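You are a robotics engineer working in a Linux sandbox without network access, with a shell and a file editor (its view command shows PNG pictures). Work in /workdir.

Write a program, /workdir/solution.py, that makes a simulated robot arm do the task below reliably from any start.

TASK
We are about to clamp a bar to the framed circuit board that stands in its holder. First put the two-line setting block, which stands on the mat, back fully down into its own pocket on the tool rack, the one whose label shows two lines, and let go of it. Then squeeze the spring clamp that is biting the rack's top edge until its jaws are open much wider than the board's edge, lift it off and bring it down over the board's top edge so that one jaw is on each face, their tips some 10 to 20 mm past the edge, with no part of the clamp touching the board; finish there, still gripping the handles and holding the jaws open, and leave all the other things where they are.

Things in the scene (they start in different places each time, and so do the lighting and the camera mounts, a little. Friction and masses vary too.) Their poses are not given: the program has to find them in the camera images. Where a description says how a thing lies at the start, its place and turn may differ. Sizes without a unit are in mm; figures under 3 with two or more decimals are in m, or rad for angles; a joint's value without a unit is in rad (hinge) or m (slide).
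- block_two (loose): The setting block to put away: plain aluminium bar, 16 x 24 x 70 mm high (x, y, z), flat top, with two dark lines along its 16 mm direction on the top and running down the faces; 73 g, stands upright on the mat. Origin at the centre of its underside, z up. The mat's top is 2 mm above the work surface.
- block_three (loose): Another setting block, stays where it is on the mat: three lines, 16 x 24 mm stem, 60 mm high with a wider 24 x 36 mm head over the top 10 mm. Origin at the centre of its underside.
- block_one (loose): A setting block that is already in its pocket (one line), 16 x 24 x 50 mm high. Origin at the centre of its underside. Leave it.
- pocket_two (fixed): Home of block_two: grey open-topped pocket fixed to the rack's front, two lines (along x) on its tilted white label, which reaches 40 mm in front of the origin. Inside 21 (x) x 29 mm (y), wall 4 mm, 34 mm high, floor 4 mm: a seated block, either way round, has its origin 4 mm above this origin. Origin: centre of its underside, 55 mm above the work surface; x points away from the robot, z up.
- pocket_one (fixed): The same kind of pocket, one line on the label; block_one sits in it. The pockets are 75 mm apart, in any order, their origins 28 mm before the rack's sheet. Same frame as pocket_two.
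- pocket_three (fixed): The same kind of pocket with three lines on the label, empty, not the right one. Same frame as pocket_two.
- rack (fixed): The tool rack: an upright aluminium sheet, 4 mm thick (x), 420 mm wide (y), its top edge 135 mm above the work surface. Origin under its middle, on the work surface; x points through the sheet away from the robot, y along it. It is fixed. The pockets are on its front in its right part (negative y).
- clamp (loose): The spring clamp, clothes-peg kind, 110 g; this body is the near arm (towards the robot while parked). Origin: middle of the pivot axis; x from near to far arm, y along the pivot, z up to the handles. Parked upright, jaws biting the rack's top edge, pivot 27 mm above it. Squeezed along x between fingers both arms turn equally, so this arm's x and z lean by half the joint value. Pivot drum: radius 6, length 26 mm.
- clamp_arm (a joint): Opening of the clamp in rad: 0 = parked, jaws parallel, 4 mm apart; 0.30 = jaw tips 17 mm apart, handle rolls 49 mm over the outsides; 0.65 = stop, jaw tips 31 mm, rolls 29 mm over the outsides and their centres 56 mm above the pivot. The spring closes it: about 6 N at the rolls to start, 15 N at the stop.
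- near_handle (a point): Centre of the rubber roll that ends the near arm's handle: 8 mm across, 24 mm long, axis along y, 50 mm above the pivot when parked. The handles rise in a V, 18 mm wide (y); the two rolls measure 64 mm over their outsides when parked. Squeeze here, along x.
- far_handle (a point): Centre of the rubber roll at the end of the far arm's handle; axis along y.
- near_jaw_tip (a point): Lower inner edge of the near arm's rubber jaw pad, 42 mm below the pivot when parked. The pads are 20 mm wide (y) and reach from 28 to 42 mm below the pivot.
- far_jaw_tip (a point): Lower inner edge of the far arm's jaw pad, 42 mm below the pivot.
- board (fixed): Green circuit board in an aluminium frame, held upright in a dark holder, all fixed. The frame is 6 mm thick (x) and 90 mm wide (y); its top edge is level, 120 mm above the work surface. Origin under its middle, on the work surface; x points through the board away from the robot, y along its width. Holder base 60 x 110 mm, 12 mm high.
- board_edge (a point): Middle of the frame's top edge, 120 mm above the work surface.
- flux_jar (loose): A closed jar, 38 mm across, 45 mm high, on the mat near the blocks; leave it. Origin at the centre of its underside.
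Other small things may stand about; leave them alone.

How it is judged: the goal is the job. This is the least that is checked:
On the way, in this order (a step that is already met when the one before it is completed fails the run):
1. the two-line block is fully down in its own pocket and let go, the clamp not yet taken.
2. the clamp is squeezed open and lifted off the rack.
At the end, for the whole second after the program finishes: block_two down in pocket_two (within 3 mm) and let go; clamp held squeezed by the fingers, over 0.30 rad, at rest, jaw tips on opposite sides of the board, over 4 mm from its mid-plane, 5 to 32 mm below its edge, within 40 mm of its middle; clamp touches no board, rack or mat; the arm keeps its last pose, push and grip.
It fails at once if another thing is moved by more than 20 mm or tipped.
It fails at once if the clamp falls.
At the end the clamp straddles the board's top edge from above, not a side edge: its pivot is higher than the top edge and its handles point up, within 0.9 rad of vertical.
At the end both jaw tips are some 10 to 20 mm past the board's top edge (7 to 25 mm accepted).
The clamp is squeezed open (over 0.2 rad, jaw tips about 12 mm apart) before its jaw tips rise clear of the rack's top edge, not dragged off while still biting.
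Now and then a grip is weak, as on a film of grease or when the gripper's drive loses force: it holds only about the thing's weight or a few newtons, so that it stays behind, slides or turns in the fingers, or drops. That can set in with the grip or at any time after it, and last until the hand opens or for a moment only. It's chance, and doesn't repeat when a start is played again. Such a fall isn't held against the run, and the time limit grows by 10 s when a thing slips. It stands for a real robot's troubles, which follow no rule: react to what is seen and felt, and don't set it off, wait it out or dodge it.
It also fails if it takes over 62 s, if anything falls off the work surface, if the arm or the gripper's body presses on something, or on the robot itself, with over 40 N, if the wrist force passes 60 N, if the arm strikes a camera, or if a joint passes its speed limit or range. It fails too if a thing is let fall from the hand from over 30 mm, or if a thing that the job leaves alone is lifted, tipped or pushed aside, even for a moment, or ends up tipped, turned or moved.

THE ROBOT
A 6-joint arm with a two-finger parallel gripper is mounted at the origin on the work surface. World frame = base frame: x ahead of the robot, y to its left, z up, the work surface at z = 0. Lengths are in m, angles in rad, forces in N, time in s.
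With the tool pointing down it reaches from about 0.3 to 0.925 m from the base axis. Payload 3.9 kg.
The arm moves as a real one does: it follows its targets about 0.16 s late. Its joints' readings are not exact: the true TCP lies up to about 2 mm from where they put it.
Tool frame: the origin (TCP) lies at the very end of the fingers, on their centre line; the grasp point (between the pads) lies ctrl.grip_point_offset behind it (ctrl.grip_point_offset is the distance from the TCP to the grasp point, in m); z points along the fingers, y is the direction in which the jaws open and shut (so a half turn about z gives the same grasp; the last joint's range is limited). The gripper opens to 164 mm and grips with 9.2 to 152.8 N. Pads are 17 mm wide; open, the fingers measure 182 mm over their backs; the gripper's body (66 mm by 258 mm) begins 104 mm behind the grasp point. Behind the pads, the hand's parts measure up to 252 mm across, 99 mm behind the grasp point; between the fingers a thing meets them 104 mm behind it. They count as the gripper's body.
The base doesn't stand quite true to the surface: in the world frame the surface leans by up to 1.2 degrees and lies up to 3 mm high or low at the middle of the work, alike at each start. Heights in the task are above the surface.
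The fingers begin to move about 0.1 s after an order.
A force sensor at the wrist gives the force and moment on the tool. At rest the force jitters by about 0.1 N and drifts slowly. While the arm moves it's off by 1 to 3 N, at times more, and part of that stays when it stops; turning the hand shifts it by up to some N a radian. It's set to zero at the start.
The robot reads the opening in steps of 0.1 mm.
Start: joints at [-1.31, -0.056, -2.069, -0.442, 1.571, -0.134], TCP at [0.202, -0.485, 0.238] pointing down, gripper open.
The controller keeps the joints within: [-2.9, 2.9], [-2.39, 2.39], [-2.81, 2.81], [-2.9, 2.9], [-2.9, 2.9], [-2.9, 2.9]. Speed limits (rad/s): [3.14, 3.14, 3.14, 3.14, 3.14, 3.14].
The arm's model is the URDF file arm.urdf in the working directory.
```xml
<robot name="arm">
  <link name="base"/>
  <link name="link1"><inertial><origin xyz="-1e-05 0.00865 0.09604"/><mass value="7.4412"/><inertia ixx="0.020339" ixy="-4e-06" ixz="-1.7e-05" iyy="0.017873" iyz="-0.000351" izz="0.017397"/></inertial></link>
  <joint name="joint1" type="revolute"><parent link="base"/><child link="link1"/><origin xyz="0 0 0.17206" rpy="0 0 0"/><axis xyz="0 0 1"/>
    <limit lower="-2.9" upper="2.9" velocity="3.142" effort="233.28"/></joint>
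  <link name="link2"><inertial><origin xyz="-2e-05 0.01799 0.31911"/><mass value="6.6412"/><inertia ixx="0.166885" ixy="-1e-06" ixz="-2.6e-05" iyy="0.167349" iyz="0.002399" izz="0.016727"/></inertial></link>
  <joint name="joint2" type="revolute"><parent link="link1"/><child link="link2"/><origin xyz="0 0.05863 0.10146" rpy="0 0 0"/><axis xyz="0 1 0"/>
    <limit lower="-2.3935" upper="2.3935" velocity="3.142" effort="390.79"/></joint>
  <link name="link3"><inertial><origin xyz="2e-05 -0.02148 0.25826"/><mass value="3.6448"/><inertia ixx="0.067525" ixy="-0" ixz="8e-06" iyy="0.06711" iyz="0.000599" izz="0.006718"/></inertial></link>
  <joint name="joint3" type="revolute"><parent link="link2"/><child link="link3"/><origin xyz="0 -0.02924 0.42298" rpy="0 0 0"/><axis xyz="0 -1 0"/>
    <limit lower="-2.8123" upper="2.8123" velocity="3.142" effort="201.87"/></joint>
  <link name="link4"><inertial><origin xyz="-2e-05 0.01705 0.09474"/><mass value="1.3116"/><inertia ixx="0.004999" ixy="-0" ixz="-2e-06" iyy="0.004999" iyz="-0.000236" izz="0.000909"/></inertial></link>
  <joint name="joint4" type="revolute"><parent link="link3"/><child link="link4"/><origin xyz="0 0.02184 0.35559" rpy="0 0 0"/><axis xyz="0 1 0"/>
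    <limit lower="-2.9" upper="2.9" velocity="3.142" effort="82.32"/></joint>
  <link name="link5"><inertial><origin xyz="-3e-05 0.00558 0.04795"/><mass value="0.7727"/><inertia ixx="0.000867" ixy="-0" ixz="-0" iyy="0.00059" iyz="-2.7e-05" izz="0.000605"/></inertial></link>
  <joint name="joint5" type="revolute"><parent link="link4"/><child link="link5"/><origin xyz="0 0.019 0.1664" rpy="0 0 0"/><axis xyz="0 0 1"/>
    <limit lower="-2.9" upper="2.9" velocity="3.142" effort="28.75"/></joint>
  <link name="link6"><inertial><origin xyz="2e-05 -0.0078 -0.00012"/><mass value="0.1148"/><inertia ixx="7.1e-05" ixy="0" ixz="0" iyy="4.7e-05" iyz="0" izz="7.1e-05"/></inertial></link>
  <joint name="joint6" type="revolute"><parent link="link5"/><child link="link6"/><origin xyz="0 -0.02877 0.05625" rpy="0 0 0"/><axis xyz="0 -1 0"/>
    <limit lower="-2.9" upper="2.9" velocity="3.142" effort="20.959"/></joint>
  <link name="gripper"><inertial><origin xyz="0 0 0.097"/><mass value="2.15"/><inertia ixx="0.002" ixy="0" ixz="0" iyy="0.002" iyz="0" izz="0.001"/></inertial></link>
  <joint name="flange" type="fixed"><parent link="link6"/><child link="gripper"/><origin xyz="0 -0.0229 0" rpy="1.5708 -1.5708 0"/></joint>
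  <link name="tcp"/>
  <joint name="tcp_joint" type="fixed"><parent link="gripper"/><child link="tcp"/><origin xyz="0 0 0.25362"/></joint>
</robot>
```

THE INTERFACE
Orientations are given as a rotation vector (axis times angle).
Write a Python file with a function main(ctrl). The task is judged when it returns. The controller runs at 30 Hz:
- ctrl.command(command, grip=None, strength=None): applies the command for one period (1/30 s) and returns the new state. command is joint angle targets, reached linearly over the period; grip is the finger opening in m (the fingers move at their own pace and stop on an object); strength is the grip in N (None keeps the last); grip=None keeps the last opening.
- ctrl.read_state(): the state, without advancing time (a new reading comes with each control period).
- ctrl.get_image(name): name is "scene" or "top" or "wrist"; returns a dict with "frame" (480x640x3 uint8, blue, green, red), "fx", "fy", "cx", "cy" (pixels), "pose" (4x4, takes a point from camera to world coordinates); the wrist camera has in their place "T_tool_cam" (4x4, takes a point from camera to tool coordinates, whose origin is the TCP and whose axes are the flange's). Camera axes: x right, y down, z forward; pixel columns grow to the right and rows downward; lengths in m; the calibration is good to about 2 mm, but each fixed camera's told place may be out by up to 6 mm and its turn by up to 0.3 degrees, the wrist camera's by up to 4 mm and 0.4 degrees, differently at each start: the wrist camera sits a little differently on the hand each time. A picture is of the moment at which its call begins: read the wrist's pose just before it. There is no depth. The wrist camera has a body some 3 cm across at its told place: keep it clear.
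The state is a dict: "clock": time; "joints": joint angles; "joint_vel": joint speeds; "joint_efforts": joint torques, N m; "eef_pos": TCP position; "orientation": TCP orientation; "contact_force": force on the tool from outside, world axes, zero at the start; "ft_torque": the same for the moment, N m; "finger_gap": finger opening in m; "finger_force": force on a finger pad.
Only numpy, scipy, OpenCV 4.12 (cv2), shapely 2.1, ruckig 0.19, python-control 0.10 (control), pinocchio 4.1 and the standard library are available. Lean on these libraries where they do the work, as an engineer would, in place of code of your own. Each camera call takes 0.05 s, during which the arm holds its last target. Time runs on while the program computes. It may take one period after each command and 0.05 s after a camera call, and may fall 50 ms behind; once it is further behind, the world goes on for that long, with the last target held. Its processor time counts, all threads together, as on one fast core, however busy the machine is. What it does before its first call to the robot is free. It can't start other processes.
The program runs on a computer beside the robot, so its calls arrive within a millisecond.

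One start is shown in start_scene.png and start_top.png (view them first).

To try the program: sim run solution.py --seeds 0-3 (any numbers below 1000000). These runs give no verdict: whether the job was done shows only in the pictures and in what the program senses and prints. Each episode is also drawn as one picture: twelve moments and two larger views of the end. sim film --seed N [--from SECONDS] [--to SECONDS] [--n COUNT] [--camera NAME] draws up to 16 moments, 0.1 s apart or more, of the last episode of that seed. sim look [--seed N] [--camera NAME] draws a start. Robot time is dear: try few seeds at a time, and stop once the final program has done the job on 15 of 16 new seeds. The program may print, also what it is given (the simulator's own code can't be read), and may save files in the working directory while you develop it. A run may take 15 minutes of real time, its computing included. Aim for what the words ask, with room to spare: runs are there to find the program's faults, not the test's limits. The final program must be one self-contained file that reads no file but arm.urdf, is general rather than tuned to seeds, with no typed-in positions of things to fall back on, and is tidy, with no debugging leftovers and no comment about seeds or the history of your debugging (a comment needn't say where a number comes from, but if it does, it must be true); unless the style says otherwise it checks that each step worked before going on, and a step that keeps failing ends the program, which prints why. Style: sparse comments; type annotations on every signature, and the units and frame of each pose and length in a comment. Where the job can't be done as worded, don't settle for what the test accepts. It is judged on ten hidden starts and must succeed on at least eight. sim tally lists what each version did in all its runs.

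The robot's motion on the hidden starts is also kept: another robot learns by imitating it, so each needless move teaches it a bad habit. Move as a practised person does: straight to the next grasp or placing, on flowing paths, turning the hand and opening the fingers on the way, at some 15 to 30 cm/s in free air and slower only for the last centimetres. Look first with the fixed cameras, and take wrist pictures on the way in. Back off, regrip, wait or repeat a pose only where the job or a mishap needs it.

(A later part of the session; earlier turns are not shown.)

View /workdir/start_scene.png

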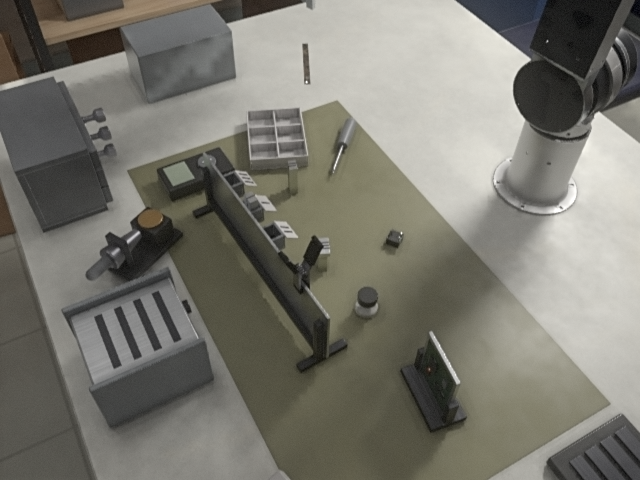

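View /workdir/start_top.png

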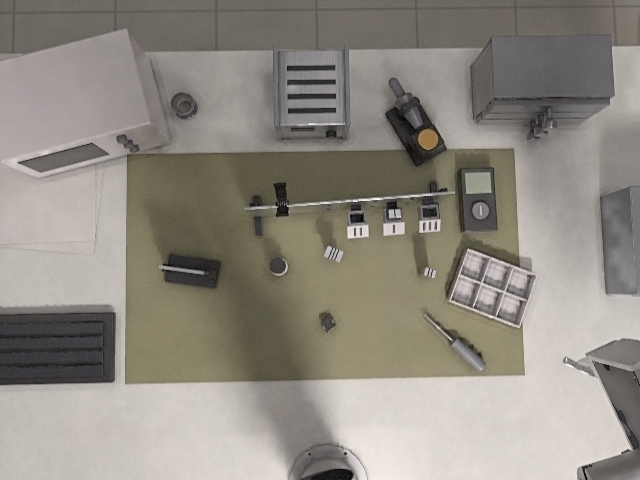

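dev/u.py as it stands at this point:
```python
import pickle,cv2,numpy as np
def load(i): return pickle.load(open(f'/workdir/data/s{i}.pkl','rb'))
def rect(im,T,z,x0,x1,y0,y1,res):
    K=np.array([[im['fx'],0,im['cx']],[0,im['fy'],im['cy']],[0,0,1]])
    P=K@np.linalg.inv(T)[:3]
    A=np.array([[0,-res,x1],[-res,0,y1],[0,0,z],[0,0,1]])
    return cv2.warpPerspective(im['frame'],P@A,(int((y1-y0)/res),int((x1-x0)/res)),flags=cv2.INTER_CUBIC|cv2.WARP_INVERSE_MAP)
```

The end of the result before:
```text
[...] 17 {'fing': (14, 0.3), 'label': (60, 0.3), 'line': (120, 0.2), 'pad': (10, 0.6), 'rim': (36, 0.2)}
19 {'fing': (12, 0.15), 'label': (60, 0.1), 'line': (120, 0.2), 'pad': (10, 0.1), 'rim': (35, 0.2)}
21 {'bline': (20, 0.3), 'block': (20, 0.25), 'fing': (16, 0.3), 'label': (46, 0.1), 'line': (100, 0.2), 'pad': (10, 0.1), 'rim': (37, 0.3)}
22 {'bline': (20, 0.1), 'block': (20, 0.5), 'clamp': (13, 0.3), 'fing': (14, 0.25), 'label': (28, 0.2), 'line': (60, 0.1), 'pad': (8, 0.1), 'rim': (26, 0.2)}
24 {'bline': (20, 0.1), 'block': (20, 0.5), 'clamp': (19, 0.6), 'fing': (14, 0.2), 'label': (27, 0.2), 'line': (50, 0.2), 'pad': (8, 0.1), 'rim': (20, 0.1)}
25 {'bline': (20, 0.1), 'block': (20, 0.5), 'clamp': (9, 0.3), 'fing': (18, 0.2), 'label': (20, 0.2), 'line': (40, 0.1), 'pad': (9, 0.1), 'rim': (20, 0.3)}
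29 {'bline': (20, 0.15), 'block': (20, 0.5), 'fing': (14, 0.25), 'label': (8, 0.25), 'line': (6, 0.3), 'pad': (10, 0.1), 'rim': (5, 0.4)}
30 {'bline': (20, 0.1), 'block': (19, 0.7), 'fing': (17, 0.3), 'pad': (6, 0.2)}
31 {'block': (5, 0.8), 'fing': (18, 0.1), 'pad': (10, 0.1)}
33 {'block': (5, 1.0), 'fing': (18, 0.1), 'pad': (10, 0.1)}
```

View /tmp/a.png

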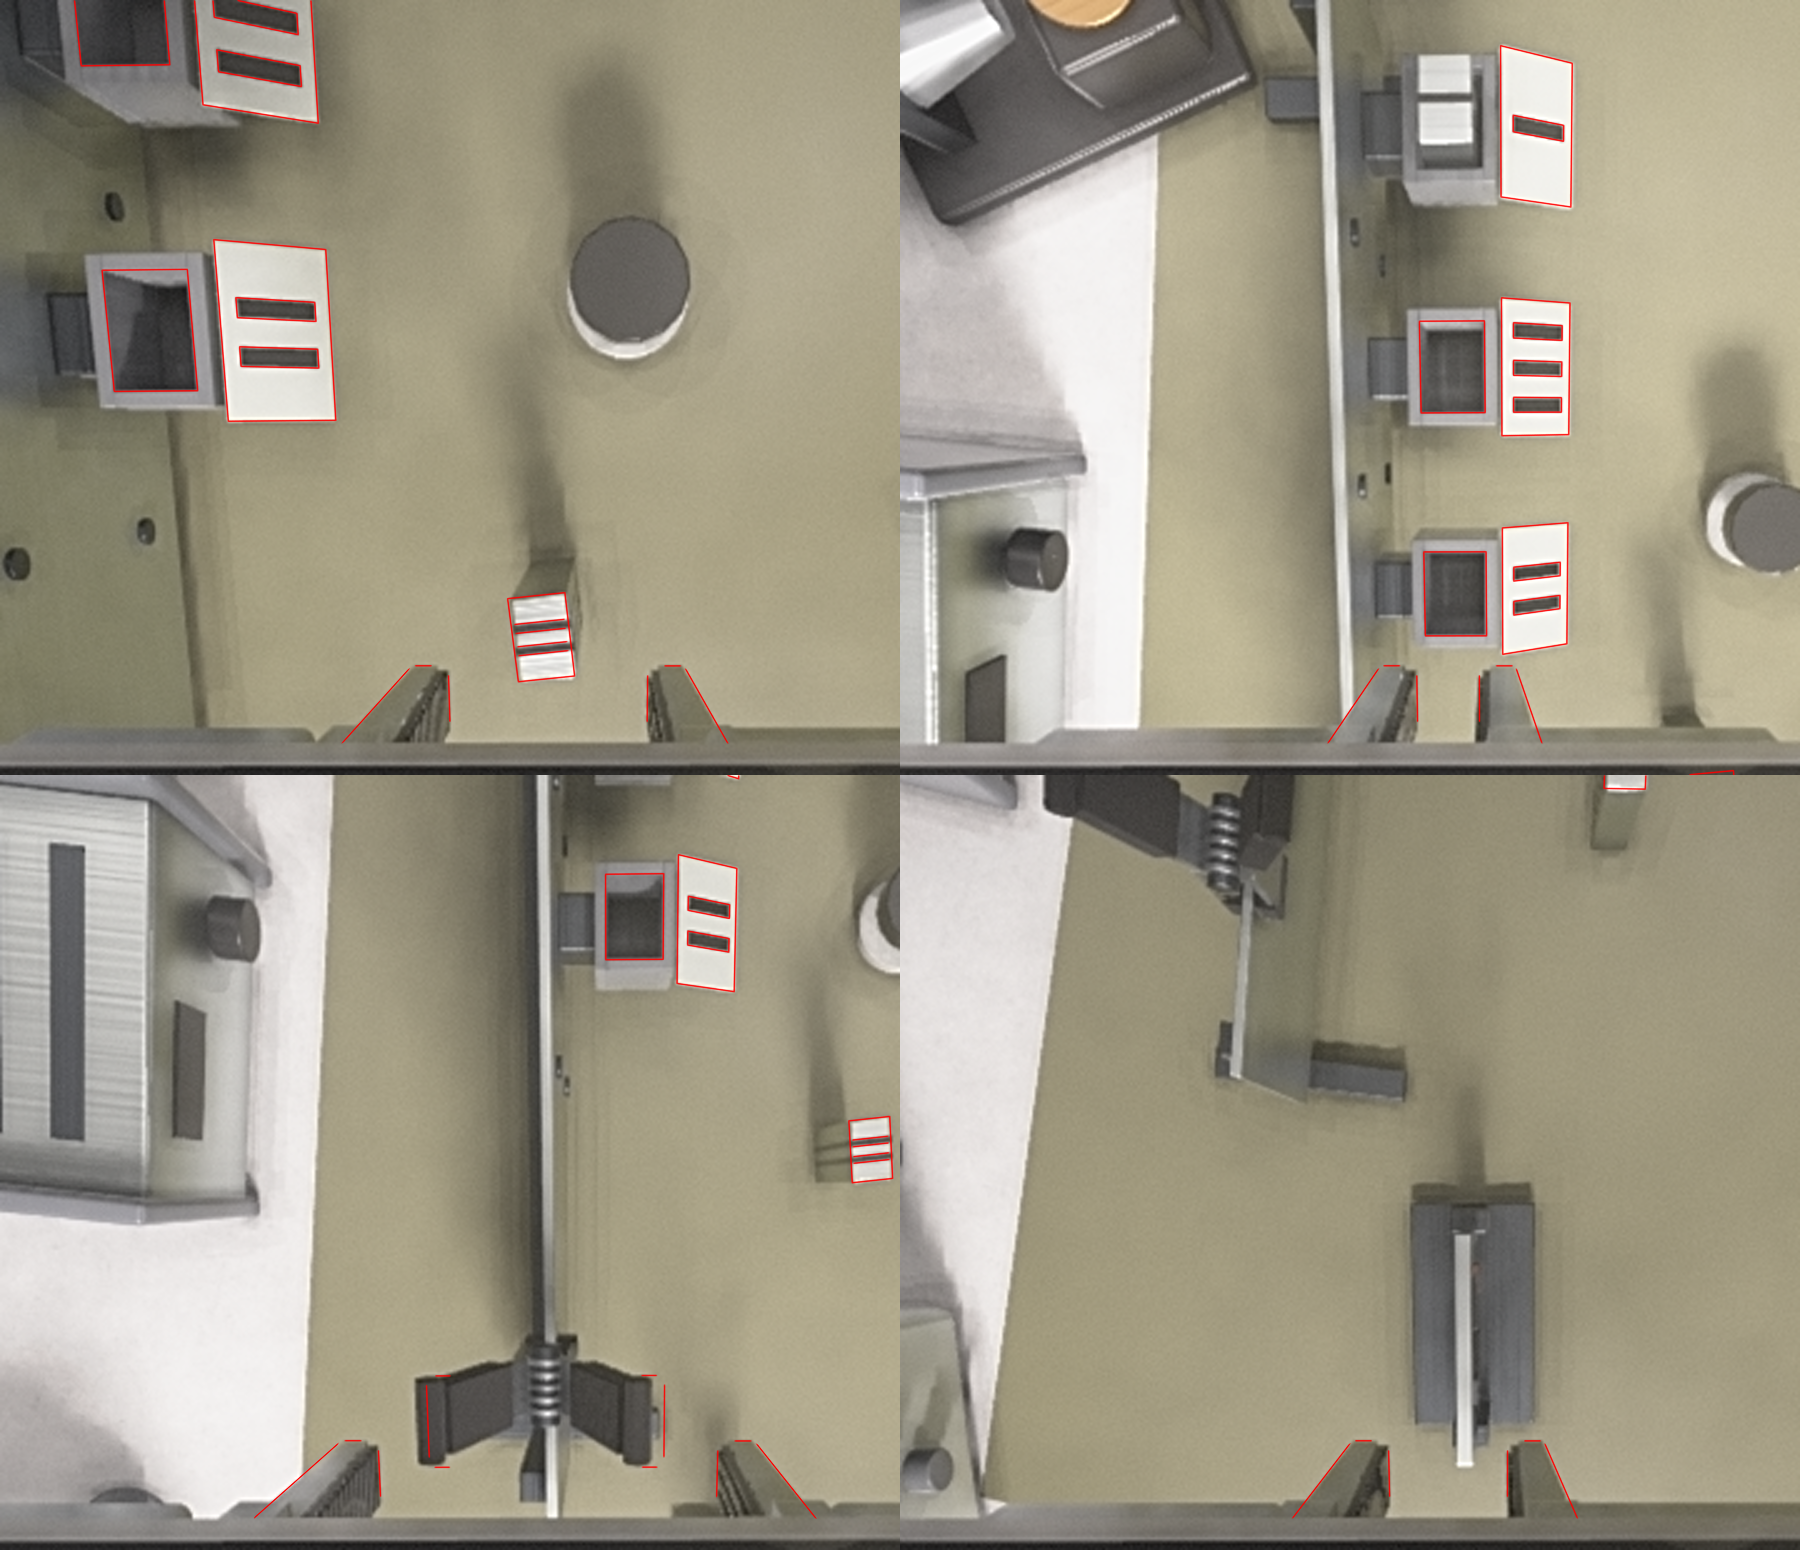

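```bash
cd /workdir; cat > dev/p1.py <<'E'
"""Put the two-line setting block into its pocket, then hold the opened clamp over the board.

Lengths are in m, angles in rad, forces in N, times in s. A pose is a 4x4 matrix that takes
points from a thing's own frame to its parent's: the world (robot base) unless stated.
"""
from __future__ import annotations

import itertools
from dataclasses import dataclass
from typing import Any, Callable, Iterable, Sequence

import cv2
import numpy as np
import pinocchio as pin
from ruckig import InputParameter, Ruckig, Trajectory
from scipy.ndimage import map_coordinates

cv2.setNumThreads(1)
Array = np.ndarray

# Heights above the work surface, m.
MAT = 0.002
POCKET_BASE = 0.055
RACK_TOP = 0.135
BOARD_TOP = 0.120
PIVOT = RACK_TOP + 0.027
# Block frame (origin under its middle), m.
BLOCK_SIZE = np.array([0.016, 0.024, 0.070])
BLOCK_LINES, BLOCK_LINE_HALF = (-0.0032, 0.0032), 0.0013
# Pocket frame (origin under its middle), m.
POCKET_FLOOR, POCKET_RIM, POCKET_PITCH = 0.004, 0.034, 0.075
BLOCK_ONE_TOP = POCKET_FLOOR + 0.050
SHEET_X = 0.030
LABEL_X, LABEL_Z, LABEL_HALF = (-0.0392, -0.0160), (0.0140, 0.0298), 0.022
LINE_X, LINE_RAISE, LINE_PITCH, LINE_HALF = (-0.0364, -0.0199), 0.0014, 0.012, 0.0024
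# Clamp frame (origin on the pivot, z midway between the handles), m; parked.
ROLL = np.array([0.028, 0.0, 0.050])
JAW_TIP = np.array([0.002, 0.0, -0.042])
ROLL_RADIUS, ROLL_HALF, CLAMP_STOP = 0.004, 0.012, 0.65
# Tool frame, m.
BODY_HALF, BODY_BEHIND_TCP = np.array([0.033, 0.129]), 0.110
PAD_HALF, FINGER_THICK = 0.0085, 0.009


class Failure(Exception):
    """A step could not be done."""


def pose(xyz: Sequence[float] = (0, 0, 0), rotvec: Sequence[float] = (0, 0, 0)) -> Array:
    T = np.eye(4)
    T[:3, :3] = pin.exp3(np.array(rotvec, float))
    T[:3, 3] = xyz
    return T


def apply(T: Array, points: Array) -> Array:
    return points @ T[:3, :3].T + T[:3, 3]


def raised(T: Array, height: float) -> Array:
    """T moved by height (m) along its parent's z."""
    return pose((0, 0, height)) @ T


def box(*spans: Sequence[float]) -> Array:
    return np.array(list(itertools.product(*spans)), float)


@dataclass
class View:
    frame: Array
    K: Array  # pixels
    camera: Array  # told pose of the camera: in the world if fixed, in the tool if on the wrist
    tool: Array  # TCP pose in the world, from the joints
    gap: float  # m


# ---------------------------------------------------------------- search in the top picture

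CELL = 0.002  # m per template pixel
Patch = tuple[float, float, float, float, float]  # x0, x1, y0, y1 (m, thing's frame), brightness
Layer = tuple[float, Array]  # height above the surface (m), template


def paint(half_x: float, half_y: float, ground: float, patches: Iterable[Patch]) -> Array:
    """Template centred on the thing's origin, rows along x, columns along y."""
    fine = 8
    counts = [2 * round(half / CELL) + 1 for half in (half_x, half_y)]
    x, y = [(np.arange(n * fine) - (n * fine - 1) / 2) * CELL / fine for n in counts]
    image = np.full((len(x), len(y)), ground, np.float32)
    for x0, x1, y0, y1, level in patches:
        image[np.ix_((x > x0) & (x < x1), (y > y0) & (y < y1))] = level
    image = cv2.GaussianBlur(image, (0, 0), 0.3 * fine)
    return cv2.resize(image, counts[::-1], interpolation=cv2.INTER_AREA)


def label_lines(count: int) -> Array:
    return (np.arange(count) - (count - 1) / 2) * LINE_PITCH


def block_layers() -> list[Layer]:
    patches = [(-0.008, 0.008, -0.012, 0.012, 1.0)]
    patches += [(-0.008, 0.008, y - BLOCK_LINE_HALF, y + BLOCK_LINE_HALF, 0.0) for y in BLOCK_LINES]
    return [(MAT + BLOCK_SIZE[2], paint(0.016, 0.020, 0.3, patches))]


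def pocket_layers(count: int) -> list[Layer]:
    patches = [(*LABEL_X, -LABEL_HALF, LABEL_HALF, 1.0), (-0.0145, 0.0145, -0.0185, 0.0185, 0.5),
               (-0.0105, 0.0105, -0.0145, 0.0145, 0.6 if count == 1 else 0.1)]
    patches += [(*LINE_X, y - LINE_HALF, y + LINE_HALF, 0.1) for y in label_lines(count)]
    return [(POCKET_BASE + 0.026, paint(0.046, 0.030, 0.35, patches)[:31])]


def clamp_layers() -> list[Layer]:
    patches = [(-0.032, 0.032, -0.010, 0.010, 0.0), (0.024, 0.032, -ROLL_HALF, ROLL_HALF, 0.0),
               (-0.032, -0.024, -ROLL_HALF, ROLL_HALF, 0.0)]
    return [(PIVOT + ROLL[2], paint(0.040, 0.022, 1.0, patches))]


def board_layers() -> list[Layer]:
    return [(BOARD_TOP, paint(0.010, 0.052, 0.0, [(-0.003, 0.003, -0.045, 0.045, 1.0)])),
            (0.012, paint(0.040, 0.064, 1.0, [(-0.030, 0.030, -0.055, 0.055, 0.0)]))]
E
echo
```

```bash
cd /workdir; python3 - <<'E'
s=open('dev/p1.py').read()
head=s[:s.index('# ---------------------------------------------------------------- search')]
open('dev/head.txt','w').write(head)
E
cat dev/head.txt > solution.py; cat >> solution.py <<'E'
# ---------------------------------------------------------------- search in the top picture

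CELL = 0.002  # m per template pixel
Patch = tuple[float, float, float, float, float]  # x0, x1, y0, y1 (m, thing's frame), brightness


@dataclass
class Layer:
    """How a thing looks from above at one height; rows run along its x, columns along its y."""
    corner: Array  # first pixel, m: x and y in the thing's frame, z above the surface
    template: Array


def paint(height: float, ground: Patch, patches: Iterable[Patch]) -> Layer:
    fine = 8
    counts = [round((ground[i + 1] - ground[i]) / CELL) + 1 for i in (0, 2)]
    x, y = [ground[i] + (np.arange(n * fine) - (fine - 1) / 2) * CELL / fine
            for i, n in zip((0, 2), counts)]
    image = np.full((len(x), len(y)), ground[4], np.float32)
    for x0, x1, y0, y1, level in patches:
        image[np.ix_((x > x0) & (x < x1), (y > y0) & (y < y1))] = level
    image = cv2.GaussianBlur(image, (0, 0), 0.3 * fine)
    return Layer(np.array([ground[0], ground[2], height]),
                 cv2.resize(image, counts[::-1], interpolation=cv2.INTER_AREA))


def label_lines(count: int) -> Array:
    return (np.arange(count) - (count - 1) / 2) * LINE_PITCH


def pocket_layer(count: int) -> Layer:
    patches = [(*LABEL_X, -LABEL_HALF, LABEL_HALF, 1.0), (-0.0145, 0.0145, -0.0185, 0.0185, 0.5),
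               (-0.0105, 0.0105, -0.0145, 0.0145, 0.6 if count == 1 else 0.1)]
    patches += [(*LINE_X, y - LINE_HALF, y + LINE_HALF, 0.1) for y in label_lines(count)]
    return paint(POCKET_BASE + 0.026, (-0.046, 0.014, -0.030, 0.030, 0.35), patches)


POCKET_LAYERS = {count: pocket_layer(count) for count in (1, 2, 3)}
BLOCK_LAYERS = [paint(MAT + BLOCK_SIZE[2], (-0.016, 0.016, -0.020, 0.020, 0.3),
                      [(-0.008, 0.008, -0.012, 0.012, 1.0)]
                      + [(-0.008, 0.008, y - BLOCK_LINE_HALF, y + BLOCK_LINE_HALF, 0.0)
                         for y in BLOCK_LINES])]
CLAMP_LAYERS = [paint(PIVOT + ROLL[2], (-0.040, 0.040, -0.022, 0.022, 1.0),
                      [(-0.032, 0.032, -0.010, 0.010, 0.0),
                       (0.024, 0.032, -ROLL_HALF, ROLL_HALF, 0.0),
                       (-0.032, -0.024, -ROLL_HALF, ROLL_HALF, 0.0)])]
BOARD_LAYERS = [paint(BOARD_TOP, (-0.010, 0.010, -0.052, 0.052, 0.0),
                      [(-0.003, 0.003, -0.045, 0.045, 1.0)]),
                paint(0.012, (-0.040, 0.040, -0.064, 0.064, 1.0),
                      [(-0.030, 0.030, -0.055, 0.055, 0.0)])]


def match(view: View, layer: Layer, area: Array, cells: Array) -> Array:
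    """Correlation of the layer at each grid point within +-cells of the area's origin (world)."""
    x0, y0 = layer.corner[:2] - cells * CELL
    grid = np.array([[0, CELL, x0], [CELL, 0, y0], [0, 0, layer.corner[2]], [0, 0, 1]])
    warp = view.K @ (np.linalg.inv(view.camera) @ area @ grid)[:3]
    rows, columns = 2 * cells + layer.template.shape
    flat = cv2.warpPerspective(view.frame[..., 0].astype(np.float32), warp, (columns, rows),
                               flags=cv2.INTER_LINEAR | cv2.WARP_INVERSE_MAP)
    return cv2.matchTemplate(flat, layer.template, cv2.TM_CCOEFF_NORMED)


def peak(scores: Array, area: Array) -> tuple[float, Array]:
    """Best score of a correlation map and its pose (world, at the surface)."""
    index = np.array(np.unravel_index(scores.argmax(), scores.shape))
    offset = (index - np.array(scores.shape) // 2) * CELL
    return float(scores.max()), area @ pose((*offset, 0))


def search(view: View, layers: list[Layer], area: Array, half: Sequence[float],
           turns: Iterable[float]) -> tuple[float, Array]:
    """Best score and pose (world) of a thing within +-half (m) of the area's origin."""
    cells = np.round(np.array(half) / CELL).astype(int)
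    areas = [area @ pose(rotvec=(0, 0, turn)) for turn in turns]
    return max((peak(np.mean([match(view, layer, a, cells) for layer in layers], axis=0), a)
                for a in areas), key=lambda found: found[0])


def find(view: View, name: str, layers: list[Layer], area: Array, half: Sequence[float],
         turns: Iterable[float]) -> Array:
    _, rough = search(view, layers, area, half, turns)
    score, found = search(view, layers, rough, (0.008, 0.008), np.linspace(-0.12, 0.12, 9))
    print(name, round(score, 2))
    if score < 0.45:
        raise Failure(f"the {name} was not found in the top picture")
    return found


def find_pockets(view: View, area: Array, half: Sequence[float]) -> tuple[Array, tuple[int, ...]]:
    """Pose of the middle pocket (world, at the surface) and the line counts from right to left."""
    def row(around: Array, cells: Array) -> tuple[float, Array, tuple[int, ...]]:
        step = round(POCKET_PITCH / CELL)
        maps = {n: match(view, layer, around, cells + (0, step)) for n, layer in POCKET_LAYERS.items()}
        width = 2 * cells[1] + 1
        sums = {order: sum(maps[n][:, i * step:i * step + width] for i, n in enumerate(order)) / 3
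                for order in itertools.permutations(maps)}
        order = max(sums, key=lambda o: sums[o].max())
        return *peak(sums[order], around), order

    cells = np.round(np.array(half) / CELL).astype(int)
    for turns in (np.linspace(-0.3, 0.3, 9), np.linspace(-0.05, 0.05, 11)):
        score, area, order = max((row(area @ pose(rotvec=(0, 0, t)), cells) for t in turns),
                                 key=lambda found: found[0])
        cells = np.array([4, 4])
    print('pockets', round(score, 2), order)
    if score < 0.45:
        raise Failure("the rack's pockets were not found in the top picture")
    return area, order


def survey(view: View) -> tuple[dict[str, Array], tuple[int, ...]]:
    """Rough world poses of the things, and the pockets' line counts from right to left."""
    axis = view.camera[:3, 2]
    centre = pose(view.camera[:3, 3] - axis * view.camera[2, 3] / axis[2])
    middle, order = find_pockets(view, centre, (0.24, 0.36))
    pocket = middle @ pose((0, (order.index(2) - 1) * POCKET_PITCH, POCKET_BASE))
    clamp = search(view, CLAMP_LAYERS, middle @ pose((SHEET_X, 0.24, 0)), (0.004, 0.12), [0.0])
    print('clamp', round(clamp[0], 2))
    if clamp[0] < 0.45:
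        raise Failure("the clamp was not found in the top picture")
    along = (np.linalg.inv(middle) @ clamp[1])[1, 3]
    block = find(view, "block", BLOCK_LAYERS, centre, (0.30, 0.30),
                 np.linspace(-np.pi / 2, np.pi / 2, 14, endpoint=False))
    board = find(view, "board", BOARD_LAYERS, centre, (0.24, 0.44), np.linspace(-0.6, 0.6, 11))
    return {"block": raised(block, MAT), "pocket": pocket, "board": board,
            "clamp": middle @ pose((SHEET_X, along, PIVOT))}, order
E
cat > dev/t_top.py <<'E'
import sys,time; sys.path[:0]=['/workdir','/workdir/dev']
from u import *; import solution as S
def V(im): return S.View(im['frame'],np.array([[im['fx'],0,im['cx']],[0,im['fy'],im['cy']],[0,0,1]]),im['pose'],np.eye(4),0)
for i in range(12):
    t=time.time(); p,o=S.survey(V(load(i)['top'])); 
    I=np.linalg.inv(p['pocket'])
    print(i,round(time.time()-t,2),{k:np.r_[T[:2,3],np.arctan2(T[1,0],T[0,0])].round(3).tolist() for k,T in p.items()},(np.linalg.inv(p['clamp'])@p['block'])[:2,3].round(3),(I@p['clamp'])[1,3].round(3))
E
python3 dev/t_top.py | paste - - - - -
```

```text
pockets 0.84 (2, 1, 3)	clamp 0.72	block 0.95	board 0.54	0 0.44 {'block': [0.44, 0.085, -0.479], 'pocket': [0.595, -0.238, -0.12], 'board': [0.424, 0.265, 0.09], 'clamp': [0.66, 0.049, -0.12]} [-0.222  0.009] 0.293
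pockets 0.79 (1, 3, 2)	clamp 0.7	block 0.87	board 0.55	1 0.37 {'block': [0.476, 0.049, 0.194], 'pocket': [0.578, -0.022, 0.095], 'board': [0.62, -0.101, 0.12], 'clamp': [0.593, 0.137, 0.095]} [-0.126 -0.076] 0.157
pockets 0.87 (2, 3, 1)	clamp 0.66	block 0.86	board 0.53	2 0.36 {'block': [0.462, 0.053, -0.164], 'pocket': [0.542, -0.22, 0.02], 'board': [0.405, 0.18, 0.15], 'clamp': [0.566, 0.056, 0.02]} [-0.104 -0.   ] 0.275
pockets 0.86 (3, 2, 1)	clamp 0.71	block 0.88	board 0.55	3 0.37 {'block': [0.462, 0.074, -0.224], 'pocket': [0.567, -0.172, 0.02], 'board': [0.51, 0.261, -0.15], 'clamp': [0.594, 0.018, 0.02]} [-0.13   0.058] 0.19
pockets 0.83 (2, 1, 3)	clamp 0.65	block 0.87	board 0.52	4 0.32 {'block': [0.437, 0.127, -0.553], 'pocket': [0.612, -0.212, 0.105], 'board': [0.473, 0.282, 0.03], 'clamp': [0.615, 0.053, 0.105]} [-0.169  0.093] 0.263
pockets 0.85 (1, 2, 3)	clamp 0.71	block 0.92	board 0.56	5 0.36 {'block': [0.441, 0.054, -0.449], 'pocket': [0.515, -0.134, -0.01], 'board': [0.423, 0.268, 0.15], 'clamp': [0.547, 0.078, -0.01]} [-0.106 -0.025] 0.212
pockets 0.87 (3, 1, 2)	clamp 0.83	block 0.89	board 0.6	6 0.35 {'block': [0.465, -0.036, -0.03], 'pocket': [0.545, -0.071, -0.02], 'board': [0.519, 0.258, -0.18], 'clamp': [0.577, 0.045, -0.02]} [-0.11  -0.084] 0.117
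pockets 0.84 (1, 2, 3)	clamp 0.74	block 0.88	board 0.5	7 0.39 {'block': [0.464, -0.065, 0.613], 'pocket': [0.565, -0.149, 0.045], 'board': [0.747, -0.003, 0.0], 'clamp': [0.585, 0.082, 0.045]} [-0.127 -0.142] 0.23
pockets 0.85 (1, 2, 3)	clamp 0.7	block 0.87	board 0.56	8 0.36 {'block': [0.441, -0.14, -0.09], 'pocket': [0.539, -0.191, -0.065], 'board': [0.454, 0.203, 0.06], 'clamp': [0.584, 0.039, -0.065]} [-0.131 -0.187] 0.232
pockets 0.81 (1, 2, 3)	clamp 0.68	block 0.92	board 0.53	9 0.37 {'block': [0.458, -0.164, -0.359], 'pocket': [0.571, -0.167, -0.01], 'board': [0.605, -0.139, -0.03], 'clamp': [0.603, 0.061, -0.01]} [-0.143 -0.226] 0.228
pockets 0.83 (3, 1, 2)	clamp 0.76	block 0.92	board 0.52	10 0.32 {'block': [0.468, -0.142, 0.224], 'pocket': [0.602, -0.106, -0.085], 'board': [0.434, 0.25, 0.09], 'clamp': [0.645, 0.046, -0.085]} [-0.161 -0.202] 0.155
pockets 0.85 (2, 3, 1)	clamp 0.57	block 0.81	board 0.51	11 0.38 {'block': [0.442, 0.025, 0.553], 'pocket': [0.503, -0.254, -0.12], 'board': [0.496, 0.207, -0.18], 'clamp': [0.567, 0.023, -0.12]} [-0.124 -0.013] 0.283
```

```bash
cd /workdir; python3 - <<'E'
s=open('solution.py').read()
s=s.replace("    template: Array\n","    template: Array\n    channel: int  # against the mat, bright metal shows best in blue and dark parts in red\n")
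s=s.replace("def paint(height: float, ground","def paint(height: float, channel: int, ground").replace("interpolation=cv2.INTER_AREA))","interpolation=cv2.INTER_AREA), channel)")
s=s.replace("paint(POCKET_BASE + 0.026, ","paint(POCKET_BASE + 0.026, BLUE, ").replace("paint(MAT + BLOCK_SIZE[2], ","paint(MAT + BLOCK_SIZE[2], BLUE, ").replace("paint(PIVOT + ROLL[2], ","paint(PIVOT + ROLL[2], RED, ").replace("paint(BOARD_TOP, ","paint(BOARD_TOP, BLUE, ").replace("paint(0.012, ","paint(0.012, RED, ")
s=s.replace("CELL = 0.002","BLUE, RED = 0, 2\nCELL = 0.002").replace("view.frame[..., 0].astype(np.float32), warp, (columns, rows),\n                               flags","view.frame[..., layer.channel].astype(np.float32), warp,\n                               (columns, rows), flags")
open('solution.py','w').write(s)
E
python3 dev/t_top.py | paste - - - - - | cut -c1-260
cat > /tmp/t.py <<'E'
exec(open('/workdir/dev/t_top.py').read().split('for i in')[0])
# second-best margins
for i in range(12):
    v=V(load(i)['top']); p,o=S.survey(v); out=[]
    for n,L in (('block',S.BLOCK_LAYERS),('board',S.BOARD_LAYERS),('clamp',S.CLAMP_LAYERS)):
        v2=V(load(i)['top']); T=p[n].copy(); T[2,3]={'block':.07,'board':.06,'clamp':.21}[n]
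        c=v.K@S.apply(np.linalg.inv(v.camera),T[:3,3]); c=(c[:2]/c[2]).astype(int); r={'block':11,'board':38,'clamp':22}[n]
        m=np.zeros((480,640),'u1'); cv2.circle(m,tuple(c.tolist()),r,255,-1); v2.frame=cv2.inpaint(v2.frame,m,3,cv2.INPAINT_TELEA); print('X',n)
        try: S.survey(v2)
        except S.Failure: pass
E
python3 /tmp/t.py | awk '/^X/{n=$2;next} $1==n{printf "%s %s; ",n,$2;n=""}'
```

```text
pockets 0.84 (2, 1, 3)	clamp 0.79	block 0.95	board 0.66	0 0.53 {'block': [0.44, 0.085, -0.479], 'pocket': [0.595, -0.238, -0.12], 'board': [0.424, 0.265, 0.09], 'clamp': [0.66, 0.049, -0.12]} [-0.222  0.009] 0.293
pockets 0.79 (1, 3, 2)	clamp 0.77	block 0.87	board 0.7	1 0.41 {'block': [0.476, 0.049, 0.194], 'pocket': [0.578, -0.022, 0.095], 'board': [0.486, 0.284, 0.24], 'clamp': [0.593, 0.137, 0.095]} [-0.126 -0.076] 0.157
pockets 0.87 (2, 3, 1)	clamp 0.8	block 0.86	board 0.64	2 0.38 {'block': [0.462, 0.053, -0.164], 'pocket': [0.542, -0.22, 0.02], 'board': [0.405, 0.18, 0.15], 'clamp': [0.566, 0.056, 0.02]} [-0.104 -0.   ] 0.275
pockets 0.86 (3, 2, 1)	clamp 0.81	block 0.88	board 0.67	3 0.38 {'block': [0.462, 0.074, -0.224], 'pocket': [0.567, -0.172, 0.02], 'board': [0.51, 0.261, -0.15], 'clamp': [0.594, 0.018, 0.02]} [-0.13   0.058] 0.19
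pockets 0.83 (2, 1, 3)	clamp 0.78	block 0.87	board 0.63	4 0.37 {'block': [0.437, 0.127, -0.553], 'pocket': [0.612, -0.212, 0.105], 'board': [0.473, 0.282, 0.03], 'clamp': [0.615, 0.053, 0.105]} [-0.169  0.093] 0.263
pockets 0.85 (1, 2, 3)	clamp 0.83	block 0.92	board 0.68	5 0.37 {'block': [0.441, 0.054, -0.449], 'pocket': [0.515, -0.134, -0.01], 'board': [0.423, 0.268, 0.15], 'clamp': [0.547, 0.078, -0.01]} [-0.106 -0.025] 0.212
pockets 0.87 (3, 1, 2)	clamp 0.89	block 0.89	board 0.72	6 0.37 {'block': [0.465, -0.036, -0.03], 'pocket': [0.545, -0.071, -0.02], 'board': [0.519, 0.258, -0.18], 'clamp': [0.577, 0.045, -0.02]} [-0.11  -0.084] 0.117
pockets 0.84 (1, 2, 3)	clamp 0.84	block 0.88	board 0.64	7 0.36 {'block': [0.464, -0.065, 0.613], 'pocket': [0.565, -0.149, 0.045], 'board': [0.537, 0.241, -0.06], 'clamp': [0.585, 0.082, 0.045]} [-0.127 -0.142] 0.23
pockets 0.85 (1, 2, 3)	clamp 0.82	block 0.87	board 0.68	8 0.36 {'block': [0.441, -0.14, -0.09], 'pocket': [0.539, -0.191, -0.065], 'board': [0.454, 0.203, 0.06], 'clamp': [0.584, 0.039, -0.065]} [-0.131 -0.187] 0.232
pockets 0.81 (1, 2, 3)	clamp 0.84	block 0.92	board 0.65	9 0.36 {'block': [0.458, -0.164, -0.359], 'pocket': [0.571, -0.167, -0.01], 'board': [0.482, 0.219, 0.09], 'clamp': [0.603, 0.061, -0.01]} [-0.143 -0.226] 0.228
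pockets 0.83 (3, 1, 2)	clamp 0.86	block 0.92	board 0.66	10 0.37 {'block': [0.468, -0.142, 0.224], 'pocket': [0.602, -0.106, -0.085], 'board': [0.434, 0.25, 0.09], 'clamp': [0.645, 0.046, -0.085]} [-0.161 -0.202] 0.155
pockets 0.85 (2, 3, 1)	clamp 0.72	block 0.81	board 0.64	11 0.37 {'block': [0.442, 0.025, 0.553], 'pocket': [0.503, -0.254, -0.12], 'board': [0.496, 0.207, -0.18], 'clamp': [0.567, 0.023, -0.12]} [-0.124 -0.013] 0.283
block 0.7; board 0.52; clamp 0.26; block 0.71; board 0.6; clamp 0.18; block 0.67; board 0.52; clamp 0.29; block 0.68; board 0.47; clamp 0.31; block 0.7; board 0.51; clamp 0.21; block 0.72; board 0.53; clamp 0.34; block 0.69; board 0.47; clamp 0.47; block 0.69; board 0.53; clamp 0.19; block 0.66; board 0.51; clamp 0.26; block 0.72; board 0.57; clamp 0.26; block 0.71; board 0.51; clamp 0.24; block 0.73; board 0.48; clamp 0.33;
```

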